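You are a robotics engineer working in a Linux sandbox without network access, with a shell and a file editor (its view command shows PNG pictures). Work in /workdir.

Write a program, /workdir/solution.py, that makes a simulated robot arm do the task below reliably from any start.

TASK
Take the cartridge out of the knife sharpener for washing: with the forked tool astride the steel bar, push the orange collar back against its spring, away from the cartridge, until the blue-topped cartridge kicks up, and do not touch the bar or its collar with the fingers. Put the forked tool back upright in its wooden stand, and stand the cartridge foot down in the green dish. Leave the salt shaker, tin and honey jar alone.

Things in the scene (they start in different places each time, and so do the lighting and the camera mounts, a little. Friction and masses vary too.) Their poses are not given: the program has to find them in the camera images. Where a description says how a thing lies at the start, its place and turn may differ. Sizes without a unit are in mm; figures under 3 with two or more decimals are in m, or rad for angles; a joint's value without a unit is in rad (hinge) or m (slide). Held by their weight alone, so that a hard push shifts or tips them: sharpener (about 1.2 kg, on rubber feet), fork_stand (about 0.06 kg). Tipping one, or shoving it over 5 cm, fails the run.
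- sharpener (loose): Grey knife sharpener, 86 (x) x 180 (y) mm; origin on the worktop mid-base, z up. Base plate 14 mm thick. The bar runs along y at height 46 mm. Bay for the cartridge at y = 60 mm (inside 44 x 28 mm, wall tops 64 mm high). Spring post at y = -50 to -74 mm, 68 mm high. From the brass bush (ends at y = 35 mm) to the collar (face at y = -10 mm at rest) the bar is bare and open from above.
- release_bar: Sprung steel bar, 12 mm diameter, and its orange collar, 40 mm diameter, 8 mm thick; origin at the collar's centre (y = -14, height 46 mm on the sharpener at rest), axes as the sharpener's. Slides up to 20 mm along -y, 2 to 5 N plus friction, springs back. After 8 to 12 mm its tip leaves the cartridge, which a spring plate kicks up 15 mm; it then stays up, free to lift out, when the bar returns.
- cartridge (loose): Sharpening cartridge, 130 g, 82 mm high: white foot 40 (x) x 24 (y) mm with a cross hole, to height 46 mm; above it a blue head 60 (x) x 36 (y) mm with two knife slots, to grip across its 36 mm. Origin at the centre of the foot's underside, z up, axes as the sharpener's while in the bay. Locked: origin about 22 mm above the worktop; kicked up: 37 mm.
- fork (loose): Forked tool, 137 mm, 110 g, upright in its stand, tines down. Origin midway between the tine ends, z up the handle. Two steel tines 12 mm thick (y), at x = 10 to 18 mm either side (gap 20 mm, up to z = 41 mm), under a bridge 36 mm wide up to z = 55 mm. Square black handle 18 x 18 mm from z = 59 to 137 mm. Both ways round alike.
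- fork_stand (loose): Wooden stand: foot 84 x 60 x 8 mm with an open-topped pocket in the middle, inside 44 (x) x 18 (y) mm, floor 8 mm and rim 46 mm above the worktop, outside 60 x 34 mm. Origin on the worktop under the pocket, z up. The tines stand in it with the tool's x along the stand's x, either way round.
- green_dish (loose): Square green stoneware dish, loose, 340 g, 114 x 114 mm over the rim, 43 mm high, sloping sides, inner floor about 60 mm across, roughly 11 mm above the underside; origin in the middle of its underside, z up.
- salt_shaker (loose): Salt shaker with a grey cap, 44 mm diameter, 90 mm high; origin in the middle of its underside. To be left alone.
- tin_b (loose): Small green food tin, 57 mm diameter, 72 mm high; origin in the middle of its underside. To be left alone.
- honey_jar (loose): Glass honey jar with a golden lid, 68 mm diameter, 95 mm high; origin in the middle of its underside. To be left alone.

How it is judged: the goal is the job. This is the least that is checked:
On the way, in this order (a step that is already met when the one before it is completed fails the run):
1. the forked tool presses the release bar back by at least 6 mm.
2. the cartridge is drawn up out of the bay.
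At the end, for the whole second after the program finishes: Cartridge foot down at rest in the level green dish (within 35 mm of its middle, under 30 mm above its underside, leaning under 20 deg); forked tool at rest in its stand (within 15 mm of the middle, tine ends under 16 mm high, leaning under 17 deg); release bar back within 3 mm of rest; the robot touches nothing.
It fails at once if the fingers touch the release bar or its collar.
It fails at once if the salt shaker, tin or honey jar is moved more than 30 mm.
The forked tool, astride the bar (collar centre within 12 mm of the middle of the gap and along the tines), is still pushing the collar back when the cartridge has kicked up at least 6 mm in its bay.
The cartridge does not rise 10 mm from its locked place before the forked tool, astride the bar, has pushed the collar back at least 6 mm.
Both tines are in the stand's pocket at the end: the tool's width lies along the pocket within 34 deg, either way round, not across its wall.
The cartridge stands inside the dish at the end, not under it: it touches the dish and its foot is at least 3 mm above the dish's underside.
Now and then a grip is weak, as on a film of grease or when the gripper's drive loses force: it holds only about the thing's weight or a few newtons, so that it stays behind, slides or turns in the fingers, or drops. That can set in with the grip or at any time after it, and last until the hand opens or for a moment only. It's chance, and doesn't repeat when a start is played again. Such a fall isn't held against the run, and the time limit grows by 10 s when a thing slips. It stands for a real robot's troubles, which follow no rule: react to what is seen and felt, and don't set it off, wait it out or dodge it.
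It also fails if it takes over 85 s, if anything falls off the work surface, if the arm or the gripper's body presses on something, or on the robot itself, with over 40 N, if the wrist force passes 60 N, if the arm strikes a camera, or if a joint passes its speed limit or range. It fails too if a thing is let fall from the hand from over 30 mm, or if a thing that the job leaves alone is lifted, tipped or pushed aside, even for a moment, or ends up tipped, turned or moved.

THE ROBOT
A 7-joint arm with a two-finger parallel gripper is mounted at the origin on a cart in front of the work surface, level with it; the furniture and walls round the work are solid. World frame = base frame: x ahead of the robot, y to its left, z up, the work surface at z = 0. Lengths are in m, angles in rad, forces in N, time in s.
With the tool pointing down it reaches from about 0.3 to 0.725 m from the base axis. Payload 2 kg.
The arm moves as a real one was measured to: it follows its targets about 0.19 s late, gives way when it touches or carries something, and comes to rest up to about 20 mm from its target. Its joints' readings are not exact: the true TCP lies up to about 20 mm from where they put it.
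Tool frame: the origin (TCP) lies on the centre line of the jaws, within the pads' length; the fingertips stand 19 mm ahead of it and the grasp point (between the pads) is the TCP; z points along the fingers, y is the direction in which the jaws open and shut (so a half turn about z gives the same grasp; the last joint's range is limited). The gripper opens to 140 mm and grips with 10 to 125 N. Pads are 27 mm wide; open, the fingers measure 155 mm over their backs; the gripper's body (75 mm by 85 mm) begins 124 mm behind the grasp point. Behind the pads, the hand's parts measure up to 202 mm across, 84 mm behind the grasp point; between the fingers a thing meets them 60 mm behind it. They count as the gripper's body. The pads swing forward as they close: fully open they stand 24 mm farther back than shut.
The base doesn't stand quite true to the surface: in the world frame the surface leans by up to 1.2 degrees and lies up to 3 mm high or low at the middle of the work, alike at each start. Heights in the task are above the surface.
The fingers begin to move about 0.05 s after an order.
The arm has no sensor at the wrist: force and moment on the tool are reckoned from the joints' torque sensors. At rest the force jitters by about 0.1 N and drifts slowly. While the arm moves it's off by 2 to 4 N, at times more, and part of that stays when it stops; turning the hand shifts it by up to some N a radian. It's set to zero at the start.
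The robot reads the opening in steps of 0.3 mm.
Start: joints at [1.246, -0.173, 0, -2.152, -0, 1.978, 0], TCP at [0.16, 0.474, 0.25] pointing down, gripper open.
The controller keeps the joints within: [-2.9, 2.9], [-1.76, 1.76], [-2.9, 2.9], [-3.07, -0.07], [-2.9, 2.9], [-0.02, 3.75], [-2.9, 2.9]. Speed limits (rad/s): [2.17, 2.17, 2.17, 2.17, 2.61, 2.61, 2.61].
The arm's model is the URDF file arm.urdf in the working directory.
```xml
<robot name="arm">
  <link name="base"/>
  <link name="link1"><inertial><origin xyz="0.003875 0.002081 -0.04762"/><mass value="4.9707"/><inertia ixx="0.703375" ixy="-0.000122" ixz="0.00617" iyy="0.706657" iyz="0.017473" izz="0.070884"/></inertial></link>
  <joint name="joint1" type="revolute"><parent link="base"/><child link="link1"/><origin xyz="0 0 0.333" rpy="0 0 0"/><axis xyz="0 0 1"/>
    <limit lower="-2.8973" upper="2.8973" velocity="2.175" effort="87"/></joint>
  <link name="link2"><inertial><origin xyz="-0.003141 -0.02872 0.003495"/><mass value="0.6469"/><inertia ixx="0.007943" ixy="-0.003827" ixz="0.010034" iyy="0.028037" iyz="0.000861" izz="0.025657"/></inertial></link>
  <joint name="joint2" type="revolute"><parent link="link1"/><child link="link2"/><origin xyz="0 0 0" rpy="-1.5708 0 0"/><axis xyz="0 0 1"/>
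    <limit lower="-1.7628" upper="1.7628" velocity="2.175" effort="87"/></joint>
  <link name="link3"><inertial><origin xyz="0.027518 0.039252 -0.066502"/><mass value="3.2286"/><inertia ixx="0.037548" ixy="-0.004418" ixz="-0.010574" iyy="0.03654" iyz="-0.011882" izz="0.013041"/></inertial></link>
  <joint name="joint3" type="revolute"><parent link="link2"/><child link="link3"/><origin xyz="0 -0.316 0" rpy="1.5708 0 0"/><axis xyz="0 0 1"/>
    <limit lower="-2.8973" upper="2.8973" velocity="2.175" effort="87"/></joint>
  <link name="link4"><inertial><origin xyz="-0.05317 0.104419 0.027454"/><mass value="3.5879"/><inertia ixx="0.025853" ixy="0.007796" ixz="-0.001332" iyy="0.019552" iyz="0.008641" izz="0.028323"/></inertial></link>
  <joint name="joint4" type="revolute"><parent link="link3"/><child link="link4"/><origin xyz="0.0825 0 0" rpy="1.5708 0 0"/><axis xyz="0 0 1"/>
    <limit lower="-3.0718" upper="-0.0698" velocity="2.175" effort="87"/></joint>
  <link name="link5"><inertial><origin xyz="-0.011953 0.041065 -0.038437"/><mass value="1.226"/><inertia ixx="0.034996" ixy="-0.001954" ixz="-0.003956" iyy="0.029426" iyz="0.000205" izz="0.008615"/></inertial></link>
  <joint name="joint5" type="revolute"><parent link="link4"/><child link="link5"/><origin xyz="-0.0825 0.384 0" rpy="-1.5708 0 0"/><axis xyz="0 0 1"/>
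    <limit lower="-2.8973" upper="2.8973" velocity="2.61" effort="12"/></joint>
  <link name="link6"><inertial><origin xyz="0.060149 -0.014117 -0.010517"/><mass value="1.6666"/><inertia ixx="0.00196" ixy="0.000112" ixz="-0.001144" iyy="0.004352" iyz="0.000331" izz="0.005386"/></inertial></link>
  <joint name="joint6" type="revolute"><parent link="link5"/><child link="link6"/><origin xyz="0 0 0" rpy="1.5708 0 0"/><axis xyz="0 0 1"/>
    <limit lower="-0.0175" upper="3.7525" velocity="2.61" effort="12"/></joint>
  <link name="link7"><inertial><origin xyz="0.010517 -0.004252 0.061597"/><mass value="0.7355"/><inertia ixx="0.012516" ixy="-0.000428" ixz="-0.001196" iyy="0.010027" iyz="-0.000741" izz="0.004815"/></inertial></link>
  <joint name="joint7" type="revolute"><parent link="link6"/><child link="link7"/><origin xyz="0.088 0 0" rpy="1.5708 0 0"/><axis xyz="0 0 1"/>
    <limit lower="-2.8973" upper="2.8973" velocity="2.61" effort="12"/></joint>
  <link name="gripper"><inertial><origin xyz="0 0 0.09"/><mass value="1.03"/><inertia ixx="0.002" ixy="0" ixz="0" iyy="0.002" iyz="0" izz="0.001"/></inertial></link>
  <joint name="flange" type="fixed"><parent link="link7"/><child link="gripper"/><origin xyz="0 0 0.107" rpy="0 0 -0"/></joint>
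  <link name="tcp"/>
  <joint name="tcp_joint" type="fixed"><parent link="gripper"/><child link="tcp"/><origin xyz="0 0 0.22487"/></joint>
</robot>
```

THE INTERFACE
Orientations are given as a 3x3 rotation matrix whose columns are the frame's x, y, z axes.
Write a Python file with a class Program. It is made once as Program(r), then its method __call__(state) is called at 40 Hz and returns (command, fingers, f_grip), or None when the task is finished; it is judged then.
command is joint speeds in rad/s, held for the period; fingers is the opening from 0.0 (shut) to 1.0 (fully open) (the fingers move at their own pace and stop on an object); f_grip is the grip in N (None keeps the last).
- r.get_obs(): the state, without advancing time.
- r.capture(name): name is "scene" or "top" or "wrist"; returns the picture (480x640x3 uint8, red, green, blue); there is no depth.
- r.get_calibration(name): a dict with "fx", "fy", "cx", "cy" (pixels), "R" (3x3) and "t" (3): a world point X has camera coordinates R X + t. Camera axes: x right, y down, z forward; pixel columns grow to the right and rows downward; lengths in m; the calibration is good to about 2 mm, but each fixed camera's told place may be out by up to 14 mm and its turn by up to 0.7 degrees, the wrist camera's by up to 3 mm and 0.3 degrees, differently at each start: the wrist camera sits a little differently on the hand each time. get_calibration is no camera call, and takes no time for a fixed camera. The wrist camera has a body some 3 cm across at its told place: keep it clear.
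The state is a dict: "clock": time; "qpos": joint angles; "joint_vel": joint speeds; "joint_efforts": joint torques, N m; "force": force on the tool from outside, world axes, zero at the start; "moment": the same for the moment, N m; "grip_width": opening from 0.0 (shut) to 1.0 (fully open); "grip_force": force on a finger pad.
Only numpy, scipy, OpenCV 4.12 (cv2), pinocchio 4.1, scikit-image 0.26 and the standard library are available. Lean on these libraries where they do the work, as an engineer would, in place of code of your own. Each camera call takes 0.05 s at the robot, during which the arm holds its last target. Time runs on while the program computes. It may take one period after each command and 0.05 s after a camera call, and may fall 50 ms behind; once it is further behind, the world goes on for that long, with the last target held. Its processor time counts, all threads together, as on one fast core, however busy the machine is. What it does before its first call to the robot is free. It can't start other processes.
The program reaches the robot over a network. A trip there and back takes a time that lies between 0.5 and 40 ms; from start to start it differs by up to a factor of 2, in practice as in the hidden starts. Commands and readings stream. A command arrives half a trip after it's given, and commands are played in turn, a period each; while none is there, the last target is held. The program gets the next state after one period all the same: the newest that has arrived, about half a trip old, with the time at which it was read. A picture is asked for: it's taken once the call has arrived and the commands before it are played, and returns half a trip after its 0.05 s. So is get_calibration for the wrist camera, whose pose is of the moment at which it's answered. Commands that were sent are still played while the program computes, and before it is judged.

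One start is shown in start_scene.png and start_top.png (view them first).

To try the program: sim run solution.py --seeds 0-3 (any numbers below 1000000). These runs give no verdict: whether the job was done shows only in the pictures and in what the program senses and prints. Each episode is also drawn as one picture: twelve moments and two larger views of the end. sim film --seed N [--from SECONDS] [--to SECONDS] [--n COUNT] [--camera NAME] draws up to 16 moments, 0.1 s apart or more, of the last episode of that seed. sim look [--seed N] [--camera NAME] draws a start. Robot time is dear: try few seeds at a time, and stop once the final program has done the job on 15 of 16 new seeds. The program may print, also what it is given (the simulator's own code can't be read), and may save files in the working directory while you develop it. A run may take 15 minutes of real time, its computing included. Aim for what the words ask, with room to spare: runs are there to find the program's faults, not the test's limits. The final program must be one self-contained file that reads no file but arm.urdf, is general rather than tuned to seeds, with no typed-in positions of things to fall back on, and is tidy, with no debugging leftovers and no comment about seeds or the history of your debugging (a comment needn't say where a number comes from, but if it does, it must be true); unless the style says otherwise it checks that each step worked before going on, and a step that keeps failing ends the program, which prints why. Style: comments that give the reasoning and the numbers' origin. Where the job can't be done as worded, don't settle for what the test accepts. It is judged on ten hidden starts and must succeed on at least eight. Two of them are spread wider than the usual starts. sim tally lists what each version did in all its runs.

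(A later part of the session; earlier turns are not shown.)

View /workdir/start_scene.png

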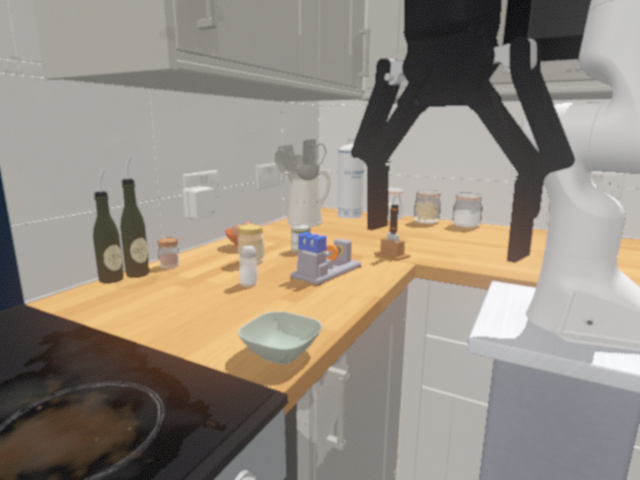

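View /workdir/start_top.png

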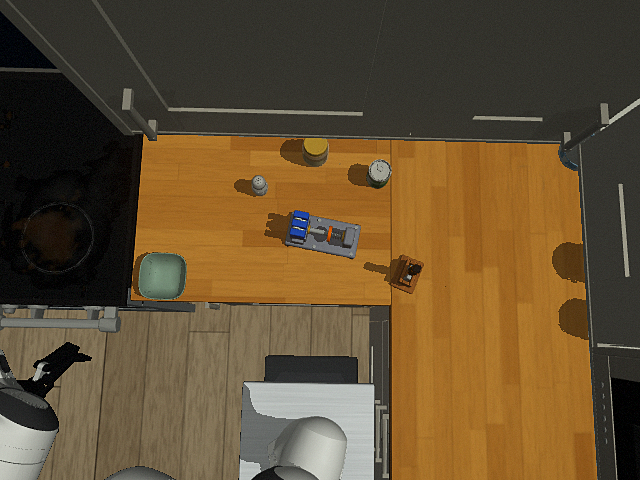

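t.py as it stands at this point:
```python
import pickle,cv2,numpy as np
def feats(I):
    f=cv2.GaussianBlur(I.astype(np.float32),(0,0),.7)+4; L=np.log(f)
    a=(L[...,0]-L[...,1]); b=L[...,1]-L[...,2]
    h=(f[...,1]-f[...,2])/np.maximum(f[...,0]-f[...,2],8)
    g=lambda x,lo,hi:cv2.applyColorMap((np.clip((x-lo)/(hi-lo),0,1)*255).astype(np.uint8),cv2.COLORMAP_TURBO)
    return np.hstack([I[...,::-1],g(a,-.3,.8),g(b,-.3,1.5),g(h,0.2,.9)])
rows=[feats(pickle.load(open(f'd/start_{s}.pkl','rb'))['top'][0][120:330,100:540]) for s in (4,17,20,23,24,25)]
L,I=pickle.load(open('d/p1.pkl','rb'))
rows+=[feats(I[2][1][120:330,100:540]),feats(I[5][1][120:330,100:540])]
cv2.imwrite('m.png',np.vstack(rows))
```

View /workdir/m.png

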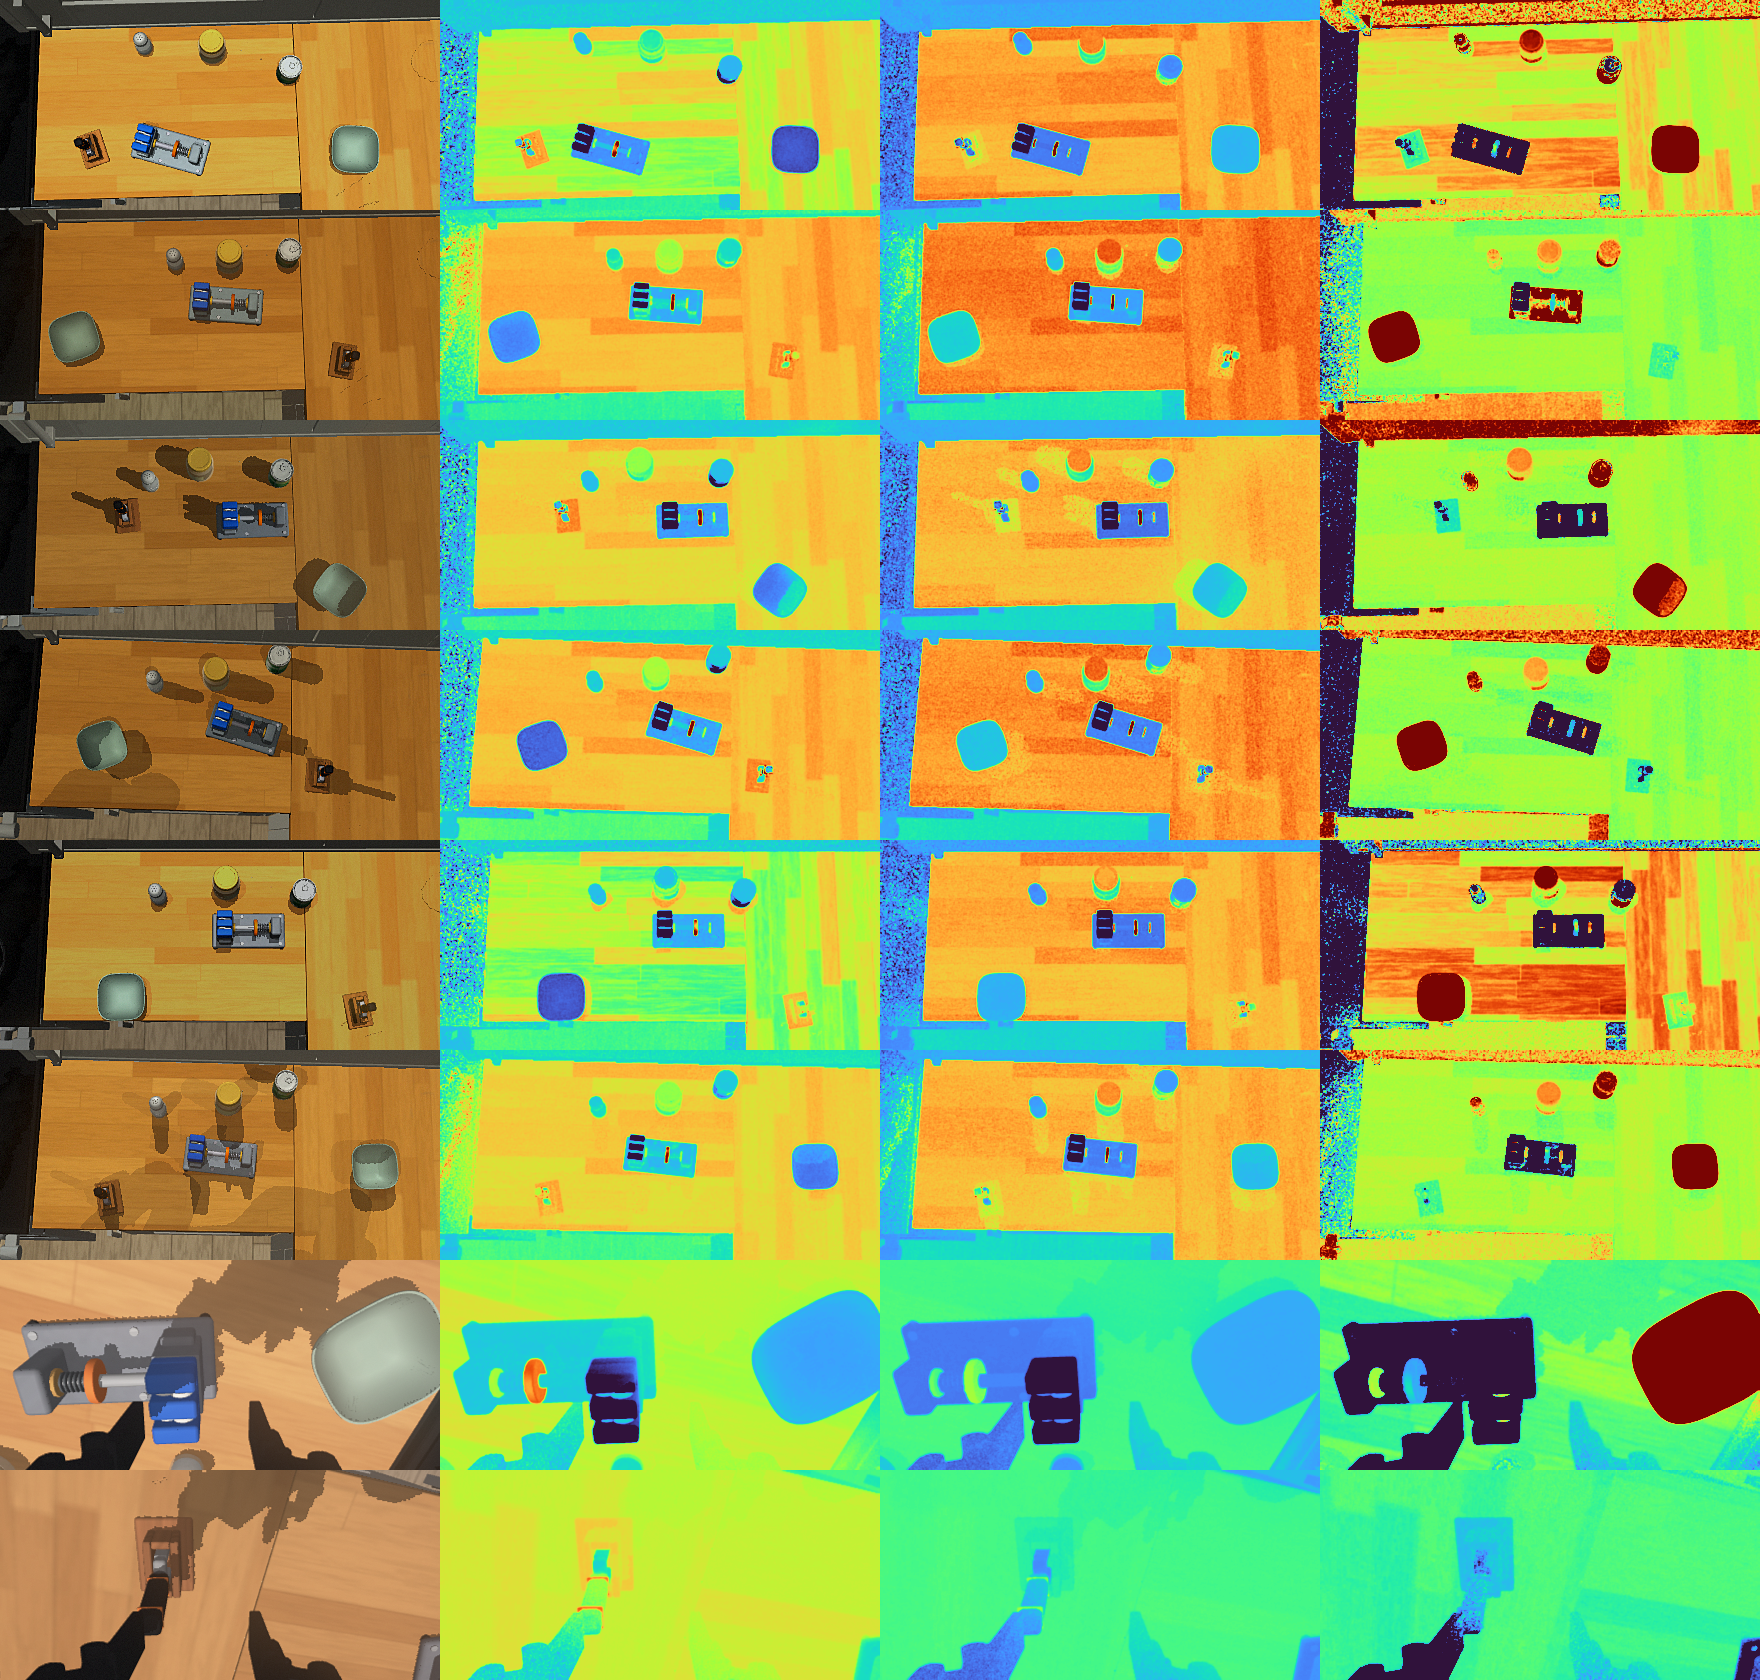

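```bash
cd /workdir; cat > head.py <<'E'
import itertools

import cv2
import numpy as np
import pinocchio as pin
from scipy.spatial.transform import Rotation

cv2.setNumThreads(1)
MM = 1e-3
DEG = np.pi / 180
E
cat > vis.py <<'E'


# --------------------------------------------------------------------------------------
# Poses (4 x 4 matrices)
# --------------------------------------------------------------------------------------

def shift(x=0.0, y=0.0, z=0.0):
    T = np.eye(4)
    T[:3, 3] = x, y, z
    return T


def turn(x=0.0, y=0.0, z=0.0):
    """Rotation by the rotation vector (x, y, z)."""
    T = np.eye(4)
    T[:3, :3] = pin.exp3(np.array([x, y, z], float))
    return T


def inv(T):
    return np.linalg.inv(T)


def apply(T, points):
    return np.asarray(points, float) @ T[:3, :3].T + T[:3, 3]


def yaw_of(T):
    return np.arctan2(T[1, 0], T[0, 0])


def lean_of(T):
    return np.arccos(np.clip(T[2, 2], -1, 1))


def wrap(angle, period):
    return (angle + period / 2) % period - period / 2


def upright(position, yaw):
    return shift(*position) @ turn(z=yaw)


# --------------------------------------------------------------------------------------
# Shapes: each thing is a list of convex parts of one colour each, written in mm
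# --------------------------------------------------------------------------------------

class Part:
    """A convex lump. With colour None it only hides what lies behind it."""

    def __init__(self, colour, points):
        self.colour = colour
        self.points = np.asarray(points, float) * MM
        self.low, self.high = self.points.min(0), self.points.max(0)


def box(colour, x, y, z, radius=1.0):
    """Box with rounded edges; x, y, z are (from, to) or a half width."""
    spans = [(-s, s) if np.isscalar(s) else s for s in (x, y, z)]
    points = []
    for sign in itertools.product((-1, 1), repeat=3):
        centre = [(s[1] if k > 0 else s[0]) - k * radius for s, k in zip(spans, sign)]
        for d in itertools.product((0, 1), repeat=3):
            if any(d):
                points.append(centre + radius * np.multiply(d, sign) / np.linalg.norm(d))
    return Part(colour, points)


def disc(colour, radius, y, z):
    """Cylinder along y from y[0] to y[1], its axis at height z."""
    a = np.linspace(0, 2 * np.pi, 32, endpoint=False)
    return Part(colour, [(radius * np.cos(t), e, z + radius * np.sin(t)) for t in a for e in y])


def bowl(colour, rings, power):
    """Stack of rounded squares (superellipses), each given as (half width, height)."""
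    a = np.linspace(0, 2 * np.pi, 64, endpoint=False)
    unit = np.c_[np.cos(a), np.sin(a)]
    unit /= np.linalg.norm(unit, power, axis=1)[:, None]
    return Part(colour, [(*(half * u), z) for half, z in rings for u in unit])


def moved(parts, T):
    return [Part(p.colour, apply(T, p.points) / MM) for p in parts]


# Sizes are the task's; roundings, and the few sizes it leaves out, are read off wrist pictures.
SHARPENER = [box("grey", 43, 90, (2, 14), 3), box("grey", 22, (-74, -50), (10, 68), 4),
             box(None, 31, (38, 82), (14, 64)), box(None, 8, (-50, 38), (38, 54))]
COLLAR = [disc("orange", 20, (-18, -10), 46)]
HEAD = [box("blue", 30, 18, (46, 82), 2.5)]
FOOT = [box("grey", 20, 12, (0, 46), 2)]
STAND = [box("brown", 42, 30, (0, 8), 2), box("brown", 30, 17, (8, 46), 1)]
TINES = [box("grey", (-18, -10), 6, (0, 42)), box("grey", (10, 18), 6, (0, 42)),
         box("grey", 18, 6, (41, 55))]
HANDLE = [box("black", 9, 9, (59, 137), 3)]
DISH = [bowl("green", [(57, 42), (56, 39), (32, 0)], 3.6)]


# --------------------------------------------------------------------------------------
# Pictures and fitting shapes to them
# --------------------------------------------------------------------------------------

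class View:
    """A picture, its camera, and for each colour a map that is high where that colour is.

    All but black are made of ratios of the channels, which the hard shadows leave alone.
    """

    def __init__(self, image, lens, pose):
        self.image, self.pose = image, pose
        self.focal = np.array([lens["fx"], lens["fy"]])
        self.centre = np.array([lens["cx"], lens["cy"]])
        self.maps = {}
        self.smooth = cv2.GaussianBlur(image.astype(np.float32), (3, 3), 0.6)
        red, green, blue = cv2.split(cv2.log(self.smooth + 4))
        self.rg, self.gb = red - green, green - blue
        self.bright = cv2.max(cv2.max(red, green), blue)
        # The worktop is the bulk of all that is orange-brown; it is the colour reference.
        rg, gb, bright = (m[::6, ::6] for m in (self.rg, self.gb, self.bright))
        wood = (rg > 0.12) & (gb > 0.28) & (bright > 4.0)
        if wood.sum() < 50:
            raise Failure("the worktop is not in the picture")
        self.wood_rg, self.wood_gb, self.wood_bright = (
            float(np.median(m[wood])) for m in (rg, gb, bright))

    def map(self, colour):
        if colour not in self.maps:
            warm = (self.rg + self.gb) / (self.wood_rg + self.wood_gb)   # wood 1, grey 0
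            if colour == "grey":
                m = 1 - np.clip(warm, 0.0, 1.0)
            elif colour == "blue":
                m = np.clip(-warm - 0.1, 0.0, 1.0)
            elif colour == "orange":
                m = np.clip(self.rg / self.wood_rg - 0.6, 0.0, 1.4)
            elif colour == "green":
                m = 1 - np.clip(self.rg / self.wood_rg + 0.1, 0.0, 1.0)
            elif colour == "brown":
                # Redder than the worktop by about 0.06 in log(red / green).
                m = np.clip((self.rg - self.gb * self.wood_rg / self.wood_gb) / 0.08, -0.3, 1.3)
            else:
                m = np.clip((0.55 - np.exp(self.bright - self.wood_bright)) / 0.4, 0.0, 1.0)
            self.maps[colour] = m.astype(np.float32)
        return self.maps[colour]

    def project(self, points):
        c = apply(inv(self.pose), points)
        return c[:, :2] / c[:, 2:] * self.focal + self.centre

    def rays(self, pixels):
        d = (np.atleast_2d(pixels) - self.centre) / self.focal
        return np.c_[d, np.ones(len(d))] @ self.pose[:3, :3].T

    def at_height(self, pixels, z):
        d, eye = self.rays(pixels), self.pose[:3, 3]
        return eye + d * (z - eye[2]) / d[:, 2:]


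def sample(picture, pixels):
    """Bilinear lookup at an (n, m, 2) array of pixels."""
    return cv2.remap(picture, pixels.astype(np.float32), None, cv2.INTER_LINEAR,
                     borderMode=cv2.BORDER_REPLICATE)


def entry(part, eye, directions):
    """How far along each ray the part's bounding box is entered (inf if it is missed)."""
    d = np.where(np.abs(directions) < 1e-9, 1e-9, directions)
    a, b = (part.low - eye) / d, (part.high - eye) / d
    near, far = np.minimum(a, b).max(1), np.maximum(a, b).min(1)
    return np.where((near < far) & (far > 0), near, np.inf)


def outline(view, parts, T, screens=(), spacing=3.0):
    """Points of the parts' visible outlines: (in the thing's frame, outward normals, colours).

    screens lists (parts, pose) of other things that may stand in front.
    """
    points, normals, owner = [], [], []
    for i, part in enumerate(parts):
        if part.colour is None:
            continue
        px = view.project(apply(T, part.points))
        a = cv2.convexHull(px.astype(np.float32), returnPoints=False).ravel()
        b = np.roll(a, -1)
        edge = px[b] - px[a]
        length = np.linalg.norm(edge, axis=1) + 1e-9
        run = np.r_[0, np.cumsum(length)]
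        s = np.arange(spacing / 2, min(run[-1], 3000), spacing)
        k = np.searchsorted(run, s) - 1
        u = ((s - run[k]) / length[k])[:, None]
        points.append(part.points[a[k]] * (1 - u) + part.points[b[k]] * u)
        normals.append(edge[k][:, ::-1] * (1, -1) / length[k, None])
        owner.append(np.full(len(s), i))
    points, normals, owner = map(np.concatenate, (points, normals, owner))
    colours = np.array([parts[i].colour for i in owner])
    world = apply(T, points)
    px = view.project(world)
    depth = apply(inv(view.pose), world)[:, 2]
    keep = ((px > 4) & (px < np.array(view.image.shape[1::-1]) - 5)).all(1)
    # A point is of no use if another part hides it, or shows the same colour just outside it.
    rays = view.rays(px + 1.5 * normals)
    for group, pose in [(parts, T), *screens]:
        eye, d = apply(inv(pose), view.pose[:3, 3]), rays @ pose[:3, :3]
        for i, part in enumerate(group):
            hit = entry(part, eye, d)
            spoilt = (hit < depth + 1 * MM) | (np.isfinite(hit) & (colours == part.colour))
            keep &= ~spoilt | ((owner == i) & (group is parts))
    return points[keep], normals[keep], colours[keep]


def slide(view, parts, T, reach, screens=()):
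    """Coarse search: shift the outline up to reach pixels over the picture for the best match."""
    points, normals, colours = outline(view, parts, T, screens, 5.0)
    if len(points) == 0:
        return T, 0.0
    px = view.project(apply(T, points))
    steps = np.arange(-reach, reach + 1, 2.0)
    grid = np.stack(np.meshgrid(steps, steps), -1).reshape(-1, 2)
    score = np.zeros(len(grid))
    for colour in set(colours):
        at, n = px[colours == colour, None] + grid, 2 * normals[colours == colour, None]
        step = sample(view.map(colour), at - n) - sample(view.map(colour), at + n)
        score += np.clip(step, -0.3, 0.7).sum(0)
    depth = apply(inv(view.pose), apply(T, points))[:, 2].mean()
    offset = view.pose[:3, :2] @ (grid[score.argmax()] / view.focal * depth)
    return shift(*offset) @ T, score.max() / len(points) / 0.7


def edge_offsets(view, px, normals, colours, reach):
    """Distance along each normal to the place where the part's colour ends, and a weight."""
    s = np.arange(-reach - 1.5, reach + 1.6, 0.5)
    at = px[:, None] + normals[:, None] * s[:, None]
    profile = np.zeros(at.shape[:2], np.float32)
    for colour in set(colours):
        profile[colours == colour] = sample(view.map(colour), at[colours == colour])
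    drop = profile[:, :-4] - profile[:, 4:]
    s = s[2:-2]
    k = (drop[:, 1:-1] * np.exp(-0.5 * (s[1:-1] / (1.2 * reach)) ** 2)).argmax(1) + 1
    rows = np.arange(len(k))
    before, peak, after = (drop[rows, k + j] for j in (-1, 0, 1))
    offset = s[k] + 0.25 * np.clip((before - after) / np.minimum(before - 2 * peak + after, -1e-6),
                                   -2, 2)
    weight = np.clip((peak - 0.15) / 0.25, 0, 1)
    # Black has no colour to speak of: next to the fingers or the handle only black edges count.
    near = px[:, None] + normals[:, None] * (offset[:, None] + np.array([-2.0, 2.0]))[..., None]
    dark = sample(view.map("black"), near).max(1) > 0.85
    usable = ~dark | (colours == "black")
    return offset, weight * usable, usable


def fit(view, parts, start, sigma, prior=None, screens=(), reaches=(6, 4, 2.5, 2)):
    """Refine a pose so that the parts' outlines lie on the picture's colour edges.

    sigma (3 in mm, 3 in degrees, on the thing's own axes) says how far the pose may stray from
    prior. Returns the pose and the share of the outline that was found within a pixel or so.
    """
    T, prior = start.copy(), start if prior is None else prior
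    stiffness = np.diag(1 / (np.array(sigma, float) * np.repeat([MM, DEG], 3)) ** 2)
    share = 0.0
    for reach in reaches:
        points, normals, colours = outline(view, parts, T, screens)
        if len(points) < 6:
            return T, 0.0
        px = view.project(apply(T, points))
        offset, weight, usable = edge_offsets(view, px, normals, colours, reach)
        to_camera = inv(view.pose) @ T
        c = apply(to_camera, points)
        g = normals * view.focal / c[:, 2:]
        g = np.c_[g, -(g * c[:, :2]).sum(1) / c[:, 2]] @ to_camera[:3, :3]
        J = np.c_[g, np.cross(points, g)]
        stray = pin.log6(inv(prior) @ T).vector
        step = np.zeros(6)
        for scale in np.array([0.6, 0.4, 0.25, 0.25]) * reach:
            # Neighbouring points err alike, so each counts as good to only 1 pixel.
            w = weight / (1 + ((offset - J @ step) / scale) ** 2)
            step = np.linalg.solve(J.T * w @ J + stiffness, J.T @ (w * offset) - stiffness @ stray)
        T = T @ pin.exp6(step).homogeneous
        found = (np.abs(offset - J @ step) < 1.2) & (weight > 0.3)
        share = found.sum() / max(usable.sum(), 0.4 * len(usable))
    return T, share


class Failure(Exception):
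    """A step that cannot be done."""
E
cat > dbg.py <<'E'
import pickle,cv2,numpy as np
np.set_printoptions(precision=2,suppress=True,linewidth=200)
def campose(k):
    C=np.eye(4);R=np.array(k['R']);C[:3,:3]=R.T;C[:3,3]=-R.T@np.array(k['t']);return C
def overlay(g,view,items,size=(160,130),f=4,c=None):
    P=[]
    for parts,T,*scr in items:
        p,n,col=g['outline'](view,parts,T,scr[0] if scr else ()); P.append(view.project(g['apply'](T,p)))
    A=np.vstack(P); c=(A.min(0)+A.max(0))/2 if c is None and len(A) else (np.array([320,240.]) if c is None else c)
    x0=int(np.clip(c[0]-size[0]/2,0,640-size[0]));y0=int(np.clip(c[1]-size[1]/2,0,480-size[1]))
    im=cv2.resize(np.ascontiguousarray(view.image[y0:y0+size[1],x0:x0+size[0],::-1]),None,fx=f,fy=f,interpolation=cv2.INTER_CUBIC)
    for i,p in enumerate(P):
        for u in p: cv2.circle(im,tuple((((u-(x0,y0)+.5)*f-.5)*4).round().astype(int).tolist()),5,[(0,255,0),(255,0,255),(255,255,0),(0,0,255)][i%4],-1,cv2.LINE_AA,2)
    return im
def grid(ims,n,fn='m.png'):
    ims=list(ims)
    while len(ims)%n: ims.append(ims[0]*0)
    cv2.imwrite(fn,np.vstack([np.hstack(ims[i:i+n]) for i in range(0,len(ims),n)]))
def show(T):
    from scipy.spatial.transform import Rotation as R
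    return f"{T[:3,3]*1000} {R.from_matrix(T[:3,:3]).as_euler('ZYX',degrees=True)}"
E
cat > t.py <<'E'
exec(open('head.py').read()+open('vis.py').read())
from dbg import *
import time
L,I=pickle.load(open('d/p1.pkl','rb'))
V=[View(i[1],i[2],campose(i[2])) for i in I]
ims=[]
SH=SHARPENER+COLLAR+moved(HEAD,shift(0,.06,.022))
for i in (1,2,3):
    t=time.time();T0=upright((.508,.132,0),.3);T,s=slide(V[i],SH,T0,40);T,s2=fit(V[i],SH,T,[20,20,20,2,2,5],T0,reaches=(8,6,4,2.5,2,2));print(show(T),s,s2,time.time()-t)
    C,s=fit(V[i],HEAD,T@shift(0,.06,.022),[2,2,10,2,2,3]);print('  ',show(inv(T)@C),s)
    ims.append(overlay(globals(),V[i],[(SH,T)],(210,160),3))
ST=STAND+moved(TINES+HANDLE,shift(z=.008))
for i in (4,5,6):
    T0=upright((.448,-.293,0),.25);T,s=slide(V[i],ST,T0,40);T,s2=fit(V[i],ST,T,[20,20,20,2,2,5],T0,reaches=(8,6,4,2.5,2,2));print(show(T),s,s2)
    ims.append(overlay(globals(),V[i],[(ST,T)],(210,160),3))
for i in (0,1,2):
    T0=upright((.432,.36,0),.7);T,s=slide(V[i],DISH,T0,40);T,s2=fit(V[i],DISH,T,[20,20,20,2,2,15],T0,reaches=(8,6,4,2.5,2,2));print(show(T),s,s2)
    ims.append(overlay(globals(),V[i],[(DISH,T)],(210,160),3))
grid(ims,3)
E
python3 t.py
```

View /workdir/m.png

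```text
[542.68 112.73   8.58] [20.17 -1.86 -0.16] 0.5706114319682484 0.8713692946058091 0.08614134788513184
   [ 0.77 59.29 17.24] [-0.26  1.21 -0.68] 0.9178082191780822
[543.2  114.92   8.95] [20.17 -1.94 -0.29] 0.51339810753028 0.8158844765342961 0.057424068450927734
   [ 0.49 58.49 19.92] [-0.53  0.53 -1.2 ] 0.9302325581395349
[543.17 113.51   6.01] [19.97 -1.8  -0.42] 0.5996884075504406 0.7806122448979592 0.04702019691467285
   [ 0.3  59.5  20.08] [-0.26  0.52 -0.34] 0.7936507936507936
[ 471.5  -334.86    2.96] [13.09 -0.95 -2.49] 0.639907162616309 0.8854961832061069
[ 471.1  -333.46    3.67] [13.28 -1.02 -2.15] 0.5424221044176081 0.8095238095238095
[ 470.78 -332.99    3.17] [13.08 -0.76 -2.64] 0.6275165891971718 0.8148148148148148
[464.08 347.02   6.68] [49.04 -1.66 -1.67] 0.544649154420883 1.0
[457.63 339.28   1.65] [49.22 -1.84 -1.88] 0.5557711430527202 1.0
[457.58 341.74   3.18] [49.27 -2.09 -1.7 ] 0.48310416085379465 1.0
```

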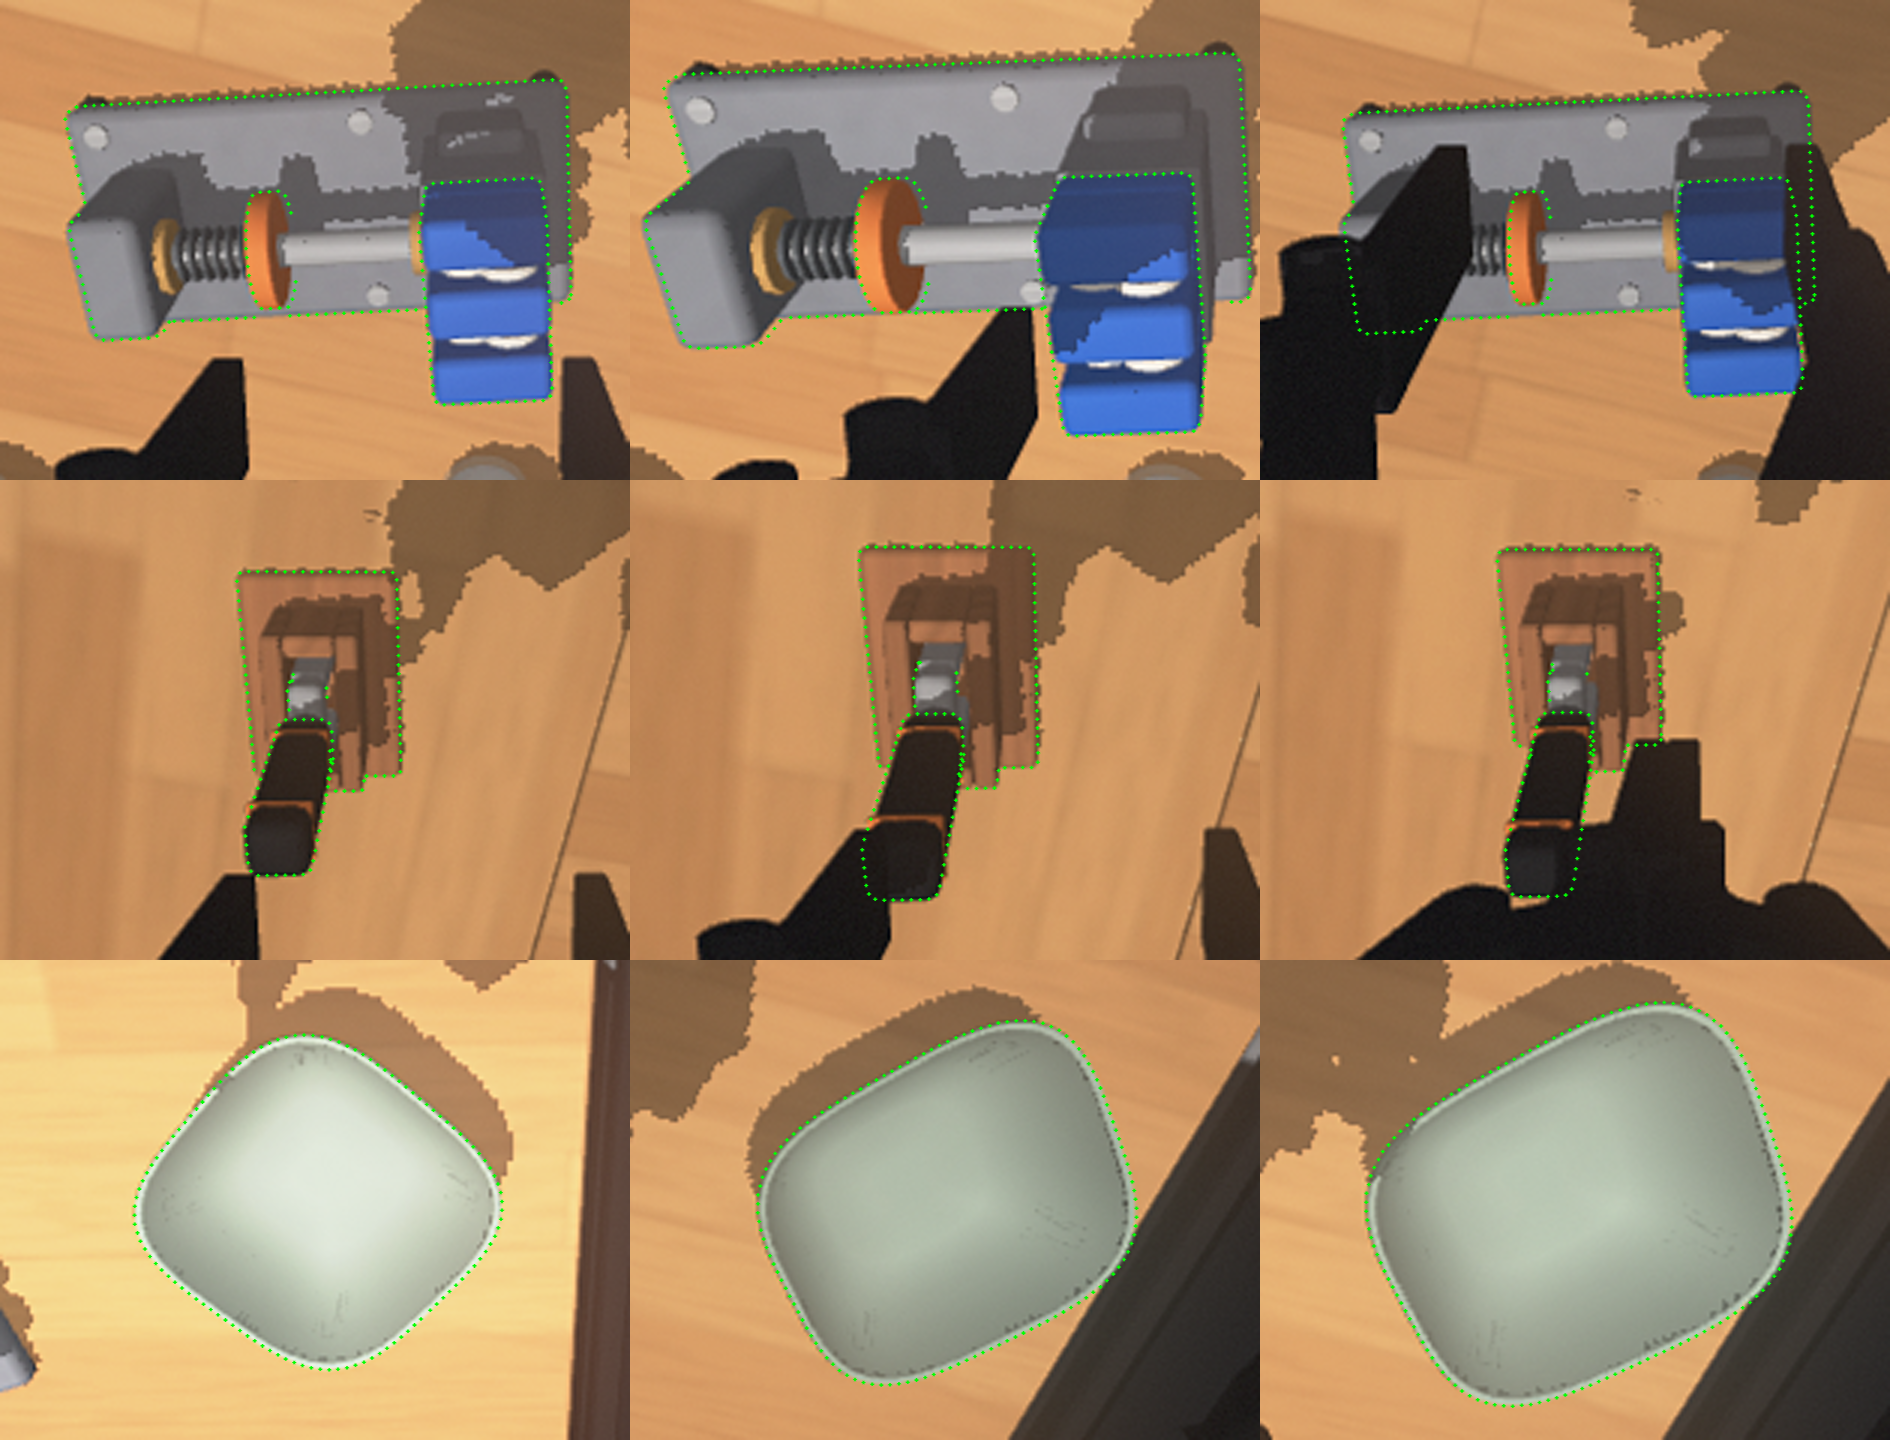

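```bash
cd /workdir; cat > find.py <<'E'


def best_of(view, parts, guesses, reach, screens=()):
    """The guess that matches the picture best after sliding it up to reach pixels."""
    return max((slide(view, parts, T, reach, screens) for T in guesses), key=lambda hit: hit[1])


def blobs(mask, least):
    """Centres of the mask's connected patches of at least so many pixels, largest first."""
    _, _, stats, centres = cv2.connectedComponentsWithStats(mask.astype(np.uint8))
    area = stats[1:, cv2.CC_STAT_AREA]
    return [centres[1 + i] for i in np.argsort(-area) if area[i] >= least]


def worktop_mask(view):
    """The wood within the arm's reach, together with what stands on it."""
    wood = ((view.map("grey") < 0.35) & (view.map("black") < 0.9)).astype(np.uint8)
    wood = cv2.morphologyEx(wood, cv2.MORPH_OPEN, np.ones((5, 5), np.uint8))
    wood = cv2.morphologyEx(wood, cv2.MORPH_CLOSE, np.ones((55, 55), np.uint8))
    a = np.linspace(-1.4, 1.4, 30)
    arc = np.c_[np.cos(a), np.sin(a), 0 * a]
    ring = view.project(np.r_[0.78 * arc, 0.25 * arc[::-1]])
    return (wood & cv2.fillPoly(np.zeros_like(wood), [ring.astype(np.int32)], 1)) > 0


LOADED_SHARPENER = SHARPENER + COLLAR + moved(HEAD, shift(0, 60 * MM, 22 * MM))
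LOADED_STAND = STAND + moved(TINES + HANDLE, shift(z=8 * MM))


def survey(view):
    """Rough poses of the sharpener, the stand and the dish from the top camera."""
    worktop = worktop_mask(view)

    def settle(name, parts, guesses, reach):
        if not guesses:
            raise Failure(f"no {name} in the top picture")
        T, _ = best_of(view, parts, guesses, reach)
        T, share = fit(view, parts, T, [15, 15, 3, 0.3, 0.3, 10], reaches=(3, 2, 2))
        if share < 0.35:
            raise Failure(f"nothing in the top picture has the shape of the {name}")
        return upright((*T[:2, 3], 0), yaw_of(T))

    def on_worktop(pixel, height):
        return (*view.at_height(pixel, height)[0, :2], 0)

    heads = blobs(cv2.dilate(np.uint8(worktop & (view.map("blue") > 0.45)), np.ones((5, 5))), 120)
    sharpener = settle("sharpener", LOADED_SHARPENER, [
        upright(on_worktop(c, 95 * MM), yaw) @ shift(y=-60 * MM)
        for c in heads[:1] for yaw in np.arange(-180, 180, 10) * DEG], 4)

    # The dish is the only wide patch in which green beats both red and blue.
    green = worktop & (view.rg < 0.25 * view.wood_rg) & (view.gb - view.rg > 0.12)
    green = cv2.morphologyEx(np.uint8(green), cv2.MORPH_OPEN, np.ones((13, 13), np.uint8))
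    dish = settle("dish", DISH, [upright(on_worktop(c, 40 * MM), yaw) for c in blobs(green, 400)[:2]
                                 for yaw in np.arange(-45, 45, 15) * DEG], 8)

    # The stand is a brown patch with the dark handle in it.
    lure = (cv2.blur(np.clip(view.map("brown"), 0, 1), (25, 25))
            * cv2.dilate(cv2.blur(view.map("black"), (5, 5)), np.ones((21, 21))) * worktop)
    guesses = []
    for _ in range(3):
        peak = cv2.minMaxLoc(lure)[3]
        cv2.circle(lure, peak, 25, 0, -1)
        guesses += [upright(on_worktop(peak, 15 * MM), yaw) for yaw in np.arange(-90, 90, 15) * DEG]
    stand = settle("stand", LOADED_STAND, guesses, 10)
    return sharpener, stand, dish
E
cat > t.py <<'E'
exec(open('head.py').read()+open('vis.py').read()+open('find.py').read())
from dbg import *
import time
ims=[]
_fit=fit;S=[]
def fit(*a,**k):
    r=_fit(*a,**k);S.append(round(r[1],2));return r
for s in range(30):
    im,k=pickle.load(open(f'd/start_{s}.pkl','rb'))['top'];t=time.time();S.clear()
    v=View(im,k,campose(k))
    try: a,b,c=survey(v)
    except Failure as e: print(s,e);continue
    print(s,*[np.r_[T[:2,3],yaw_of(T)/DEG] for T in (a,b,c)],np.array(S),round(time.time()-t,2))
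    ims.append(overlay(globals(),v,[(LOADED_SHARPENER,a),(LOADED_STAND,b),(DISH,c)],(400,180),1,np.array([305,240])))
grid(ims,5)
L,I=pickle.load(open('d/p1.pkl','rb'))
E
python3 t.py
```

View /workdir/m.png

```text
0 [  0.44   0.08 -19.86] [ 0.37 -0.24 14.29] [  0.5    0.25 -30.63] [0.99 1.   0.95] 0.43
1 [ 0.51  0.13 18.14] [ 0.45 -0.29 11.68] [  0.43   0.36 -42.99] [0.98 1.   0.88] 0.25
2 [  0.46  -0.08 -16.46] [0.44 0.35 2.12] [ 0.43 -0.36 26.14] [0.98 1.   0.95] 0.31
3 [0.54 0.01 3.64] [ 0.51 -0.25 -4.04] [ 0.49  0.27 10.49] [1.  1.  0.9] 0.34
4 [  0.44   0.12 -17.45] [ 0.45  0.3  17.79] [ 0.42 -0.32 -3.36] [0.92 1.   0.95] 0.25
5 [ 0.44 -0.02 -9.36] [0.48 0.2  5.96] [  0.47  -0.31 -48.07] [0.98 1.   0.95] 0.25
6 [ 0.43  0.05 -4.71] [  0.56  -0.24 -20.29] [ 0.42  0.27 33.14] [0.97 1.   0.95] 0.24
7 [  0.42   0.1  -10.51] [ 0.57  0.34 -9.38] [  0.42  -0.37 -40.8 ] [0.94 1.   0.95] 0.25
8 [ 0.53 -0.02 11.48] [  0.48  -0.23 -12.72] [ 0.45  0.29 18.19] [0.99 1.   0.88] 0.24
9 [ 0.55  0.01 11.01] [ 0.35 -0.35 -0.73] [ 0.43  0.31 10.11] [1.   1.   0.94] 0.26
10 [  0.48  -0.1  -14.49] [ 0.34 -0.34 14.99] [ 0.52  0.36 32.23] [0.94 1.   0.91] 0.24
11 [  0.46  -0.05 -18.74] [ 0.32 -0.35 -6.14] [  0.51   0.3  -49.13] [1.  1.  0.9] 0.25
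12 [  0.52   0.05 -13.14] [  0.36  -0.28 -23.06] [ 0.51  0.38 29.66] [0.96 1.   0.9 ] 0.27
13 [ 0.57 -0.05 -9.66] [ 0.45  0.31 -9.63] [ 0.46 -0.37 21.9 ] [0.97 1.   0.83] 0.25
14 [ 0.55  0.05 15.08] [ 0.33 -0.34 12.36] [  0.54   0.36 -15.7 ] [1.   1.   0.96] 0.25
15 [  0.47  -0.08 -18.32] [ 0.53  0.18 13.29] [ 0.41 -0.34 11.52] [0.9  1.   0.86] 0.25
16 [ 0.53  0.02 -5.98] [  0.56   0.33 -14.75] [  0.49  -0.36 -44.07] [1.   1.   0.95] 0.24
17 [ 0.54 -0.   -5.59] [  0.39  -0.28 -11.93] [ 0.46  0.36 18.09] [0.86 1.   0.95] 0.26
18 [  0.45  -0.01 -17.18] [ 0.4  -0.19 -8.53] [ 0.51  0.33 13.94] [0.94 1.   0.97] 0.26
19 [  0.49  -0.05 -17.5 ] [ 0.55  0.36 19.44] [ 0.47 -0.28 26.31] [0.92 1.   0.88] 0.31
20 [ 0.54 -0.11  1.35] [0.56 0.21 6.14] [  0.36  -0.31 -39.31] [1.   1.   0.87] 0.4
21 [  0.5   0.1 -16.8] [  0.53   0.38 -14.07] [  0.51  -0.36 -25.68] [0.87 1.   0.92] 0.25
22 [ 0.51 -0.14  6.06] [ 0.3  -0.37  4.3 ] [  0.53   0.29 -18.06] [1.   1.   0.84] 0.25
23 [  0.55  -0.09 -16.17] [ 0.43 -0.27 -5.18] [ 0.49  0.26 21.  ] [0.99 1.   0.89] 0.26
24 nothing in the top picture has the shape of the stand
25 [ 0.51 -0.02 -4.91] [ 0.4   0.25 13.31] [ 0.49 -0.39  3.17] [0.93 1.   0.89] 0.52
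26 [ 0.54 -0.06  7.96] [ 0.36 -0.34 -0.17] [  0.47   0.34 -22.73] [0.97 1.   0.97] 0.51
27 [ 0.43 -0.1  -6.61] [ 0.42 -0.31 -3.32] [ 0.46  0.21 -1.87] [1.  1.  0.9] 0.44
28 [  0.46  -0.03 -18.1 ] [ 0.5   0.23 -7.36] [ 0.39 -0.34 25.72] [1.   1.   0.93] 0.26
29 [ 0.44 -0.07 -9.08] [ 0.44 -0.36 13.88] [  0.46   0.32 -11.63] [0.98 1.   1.  ] 0.25
```

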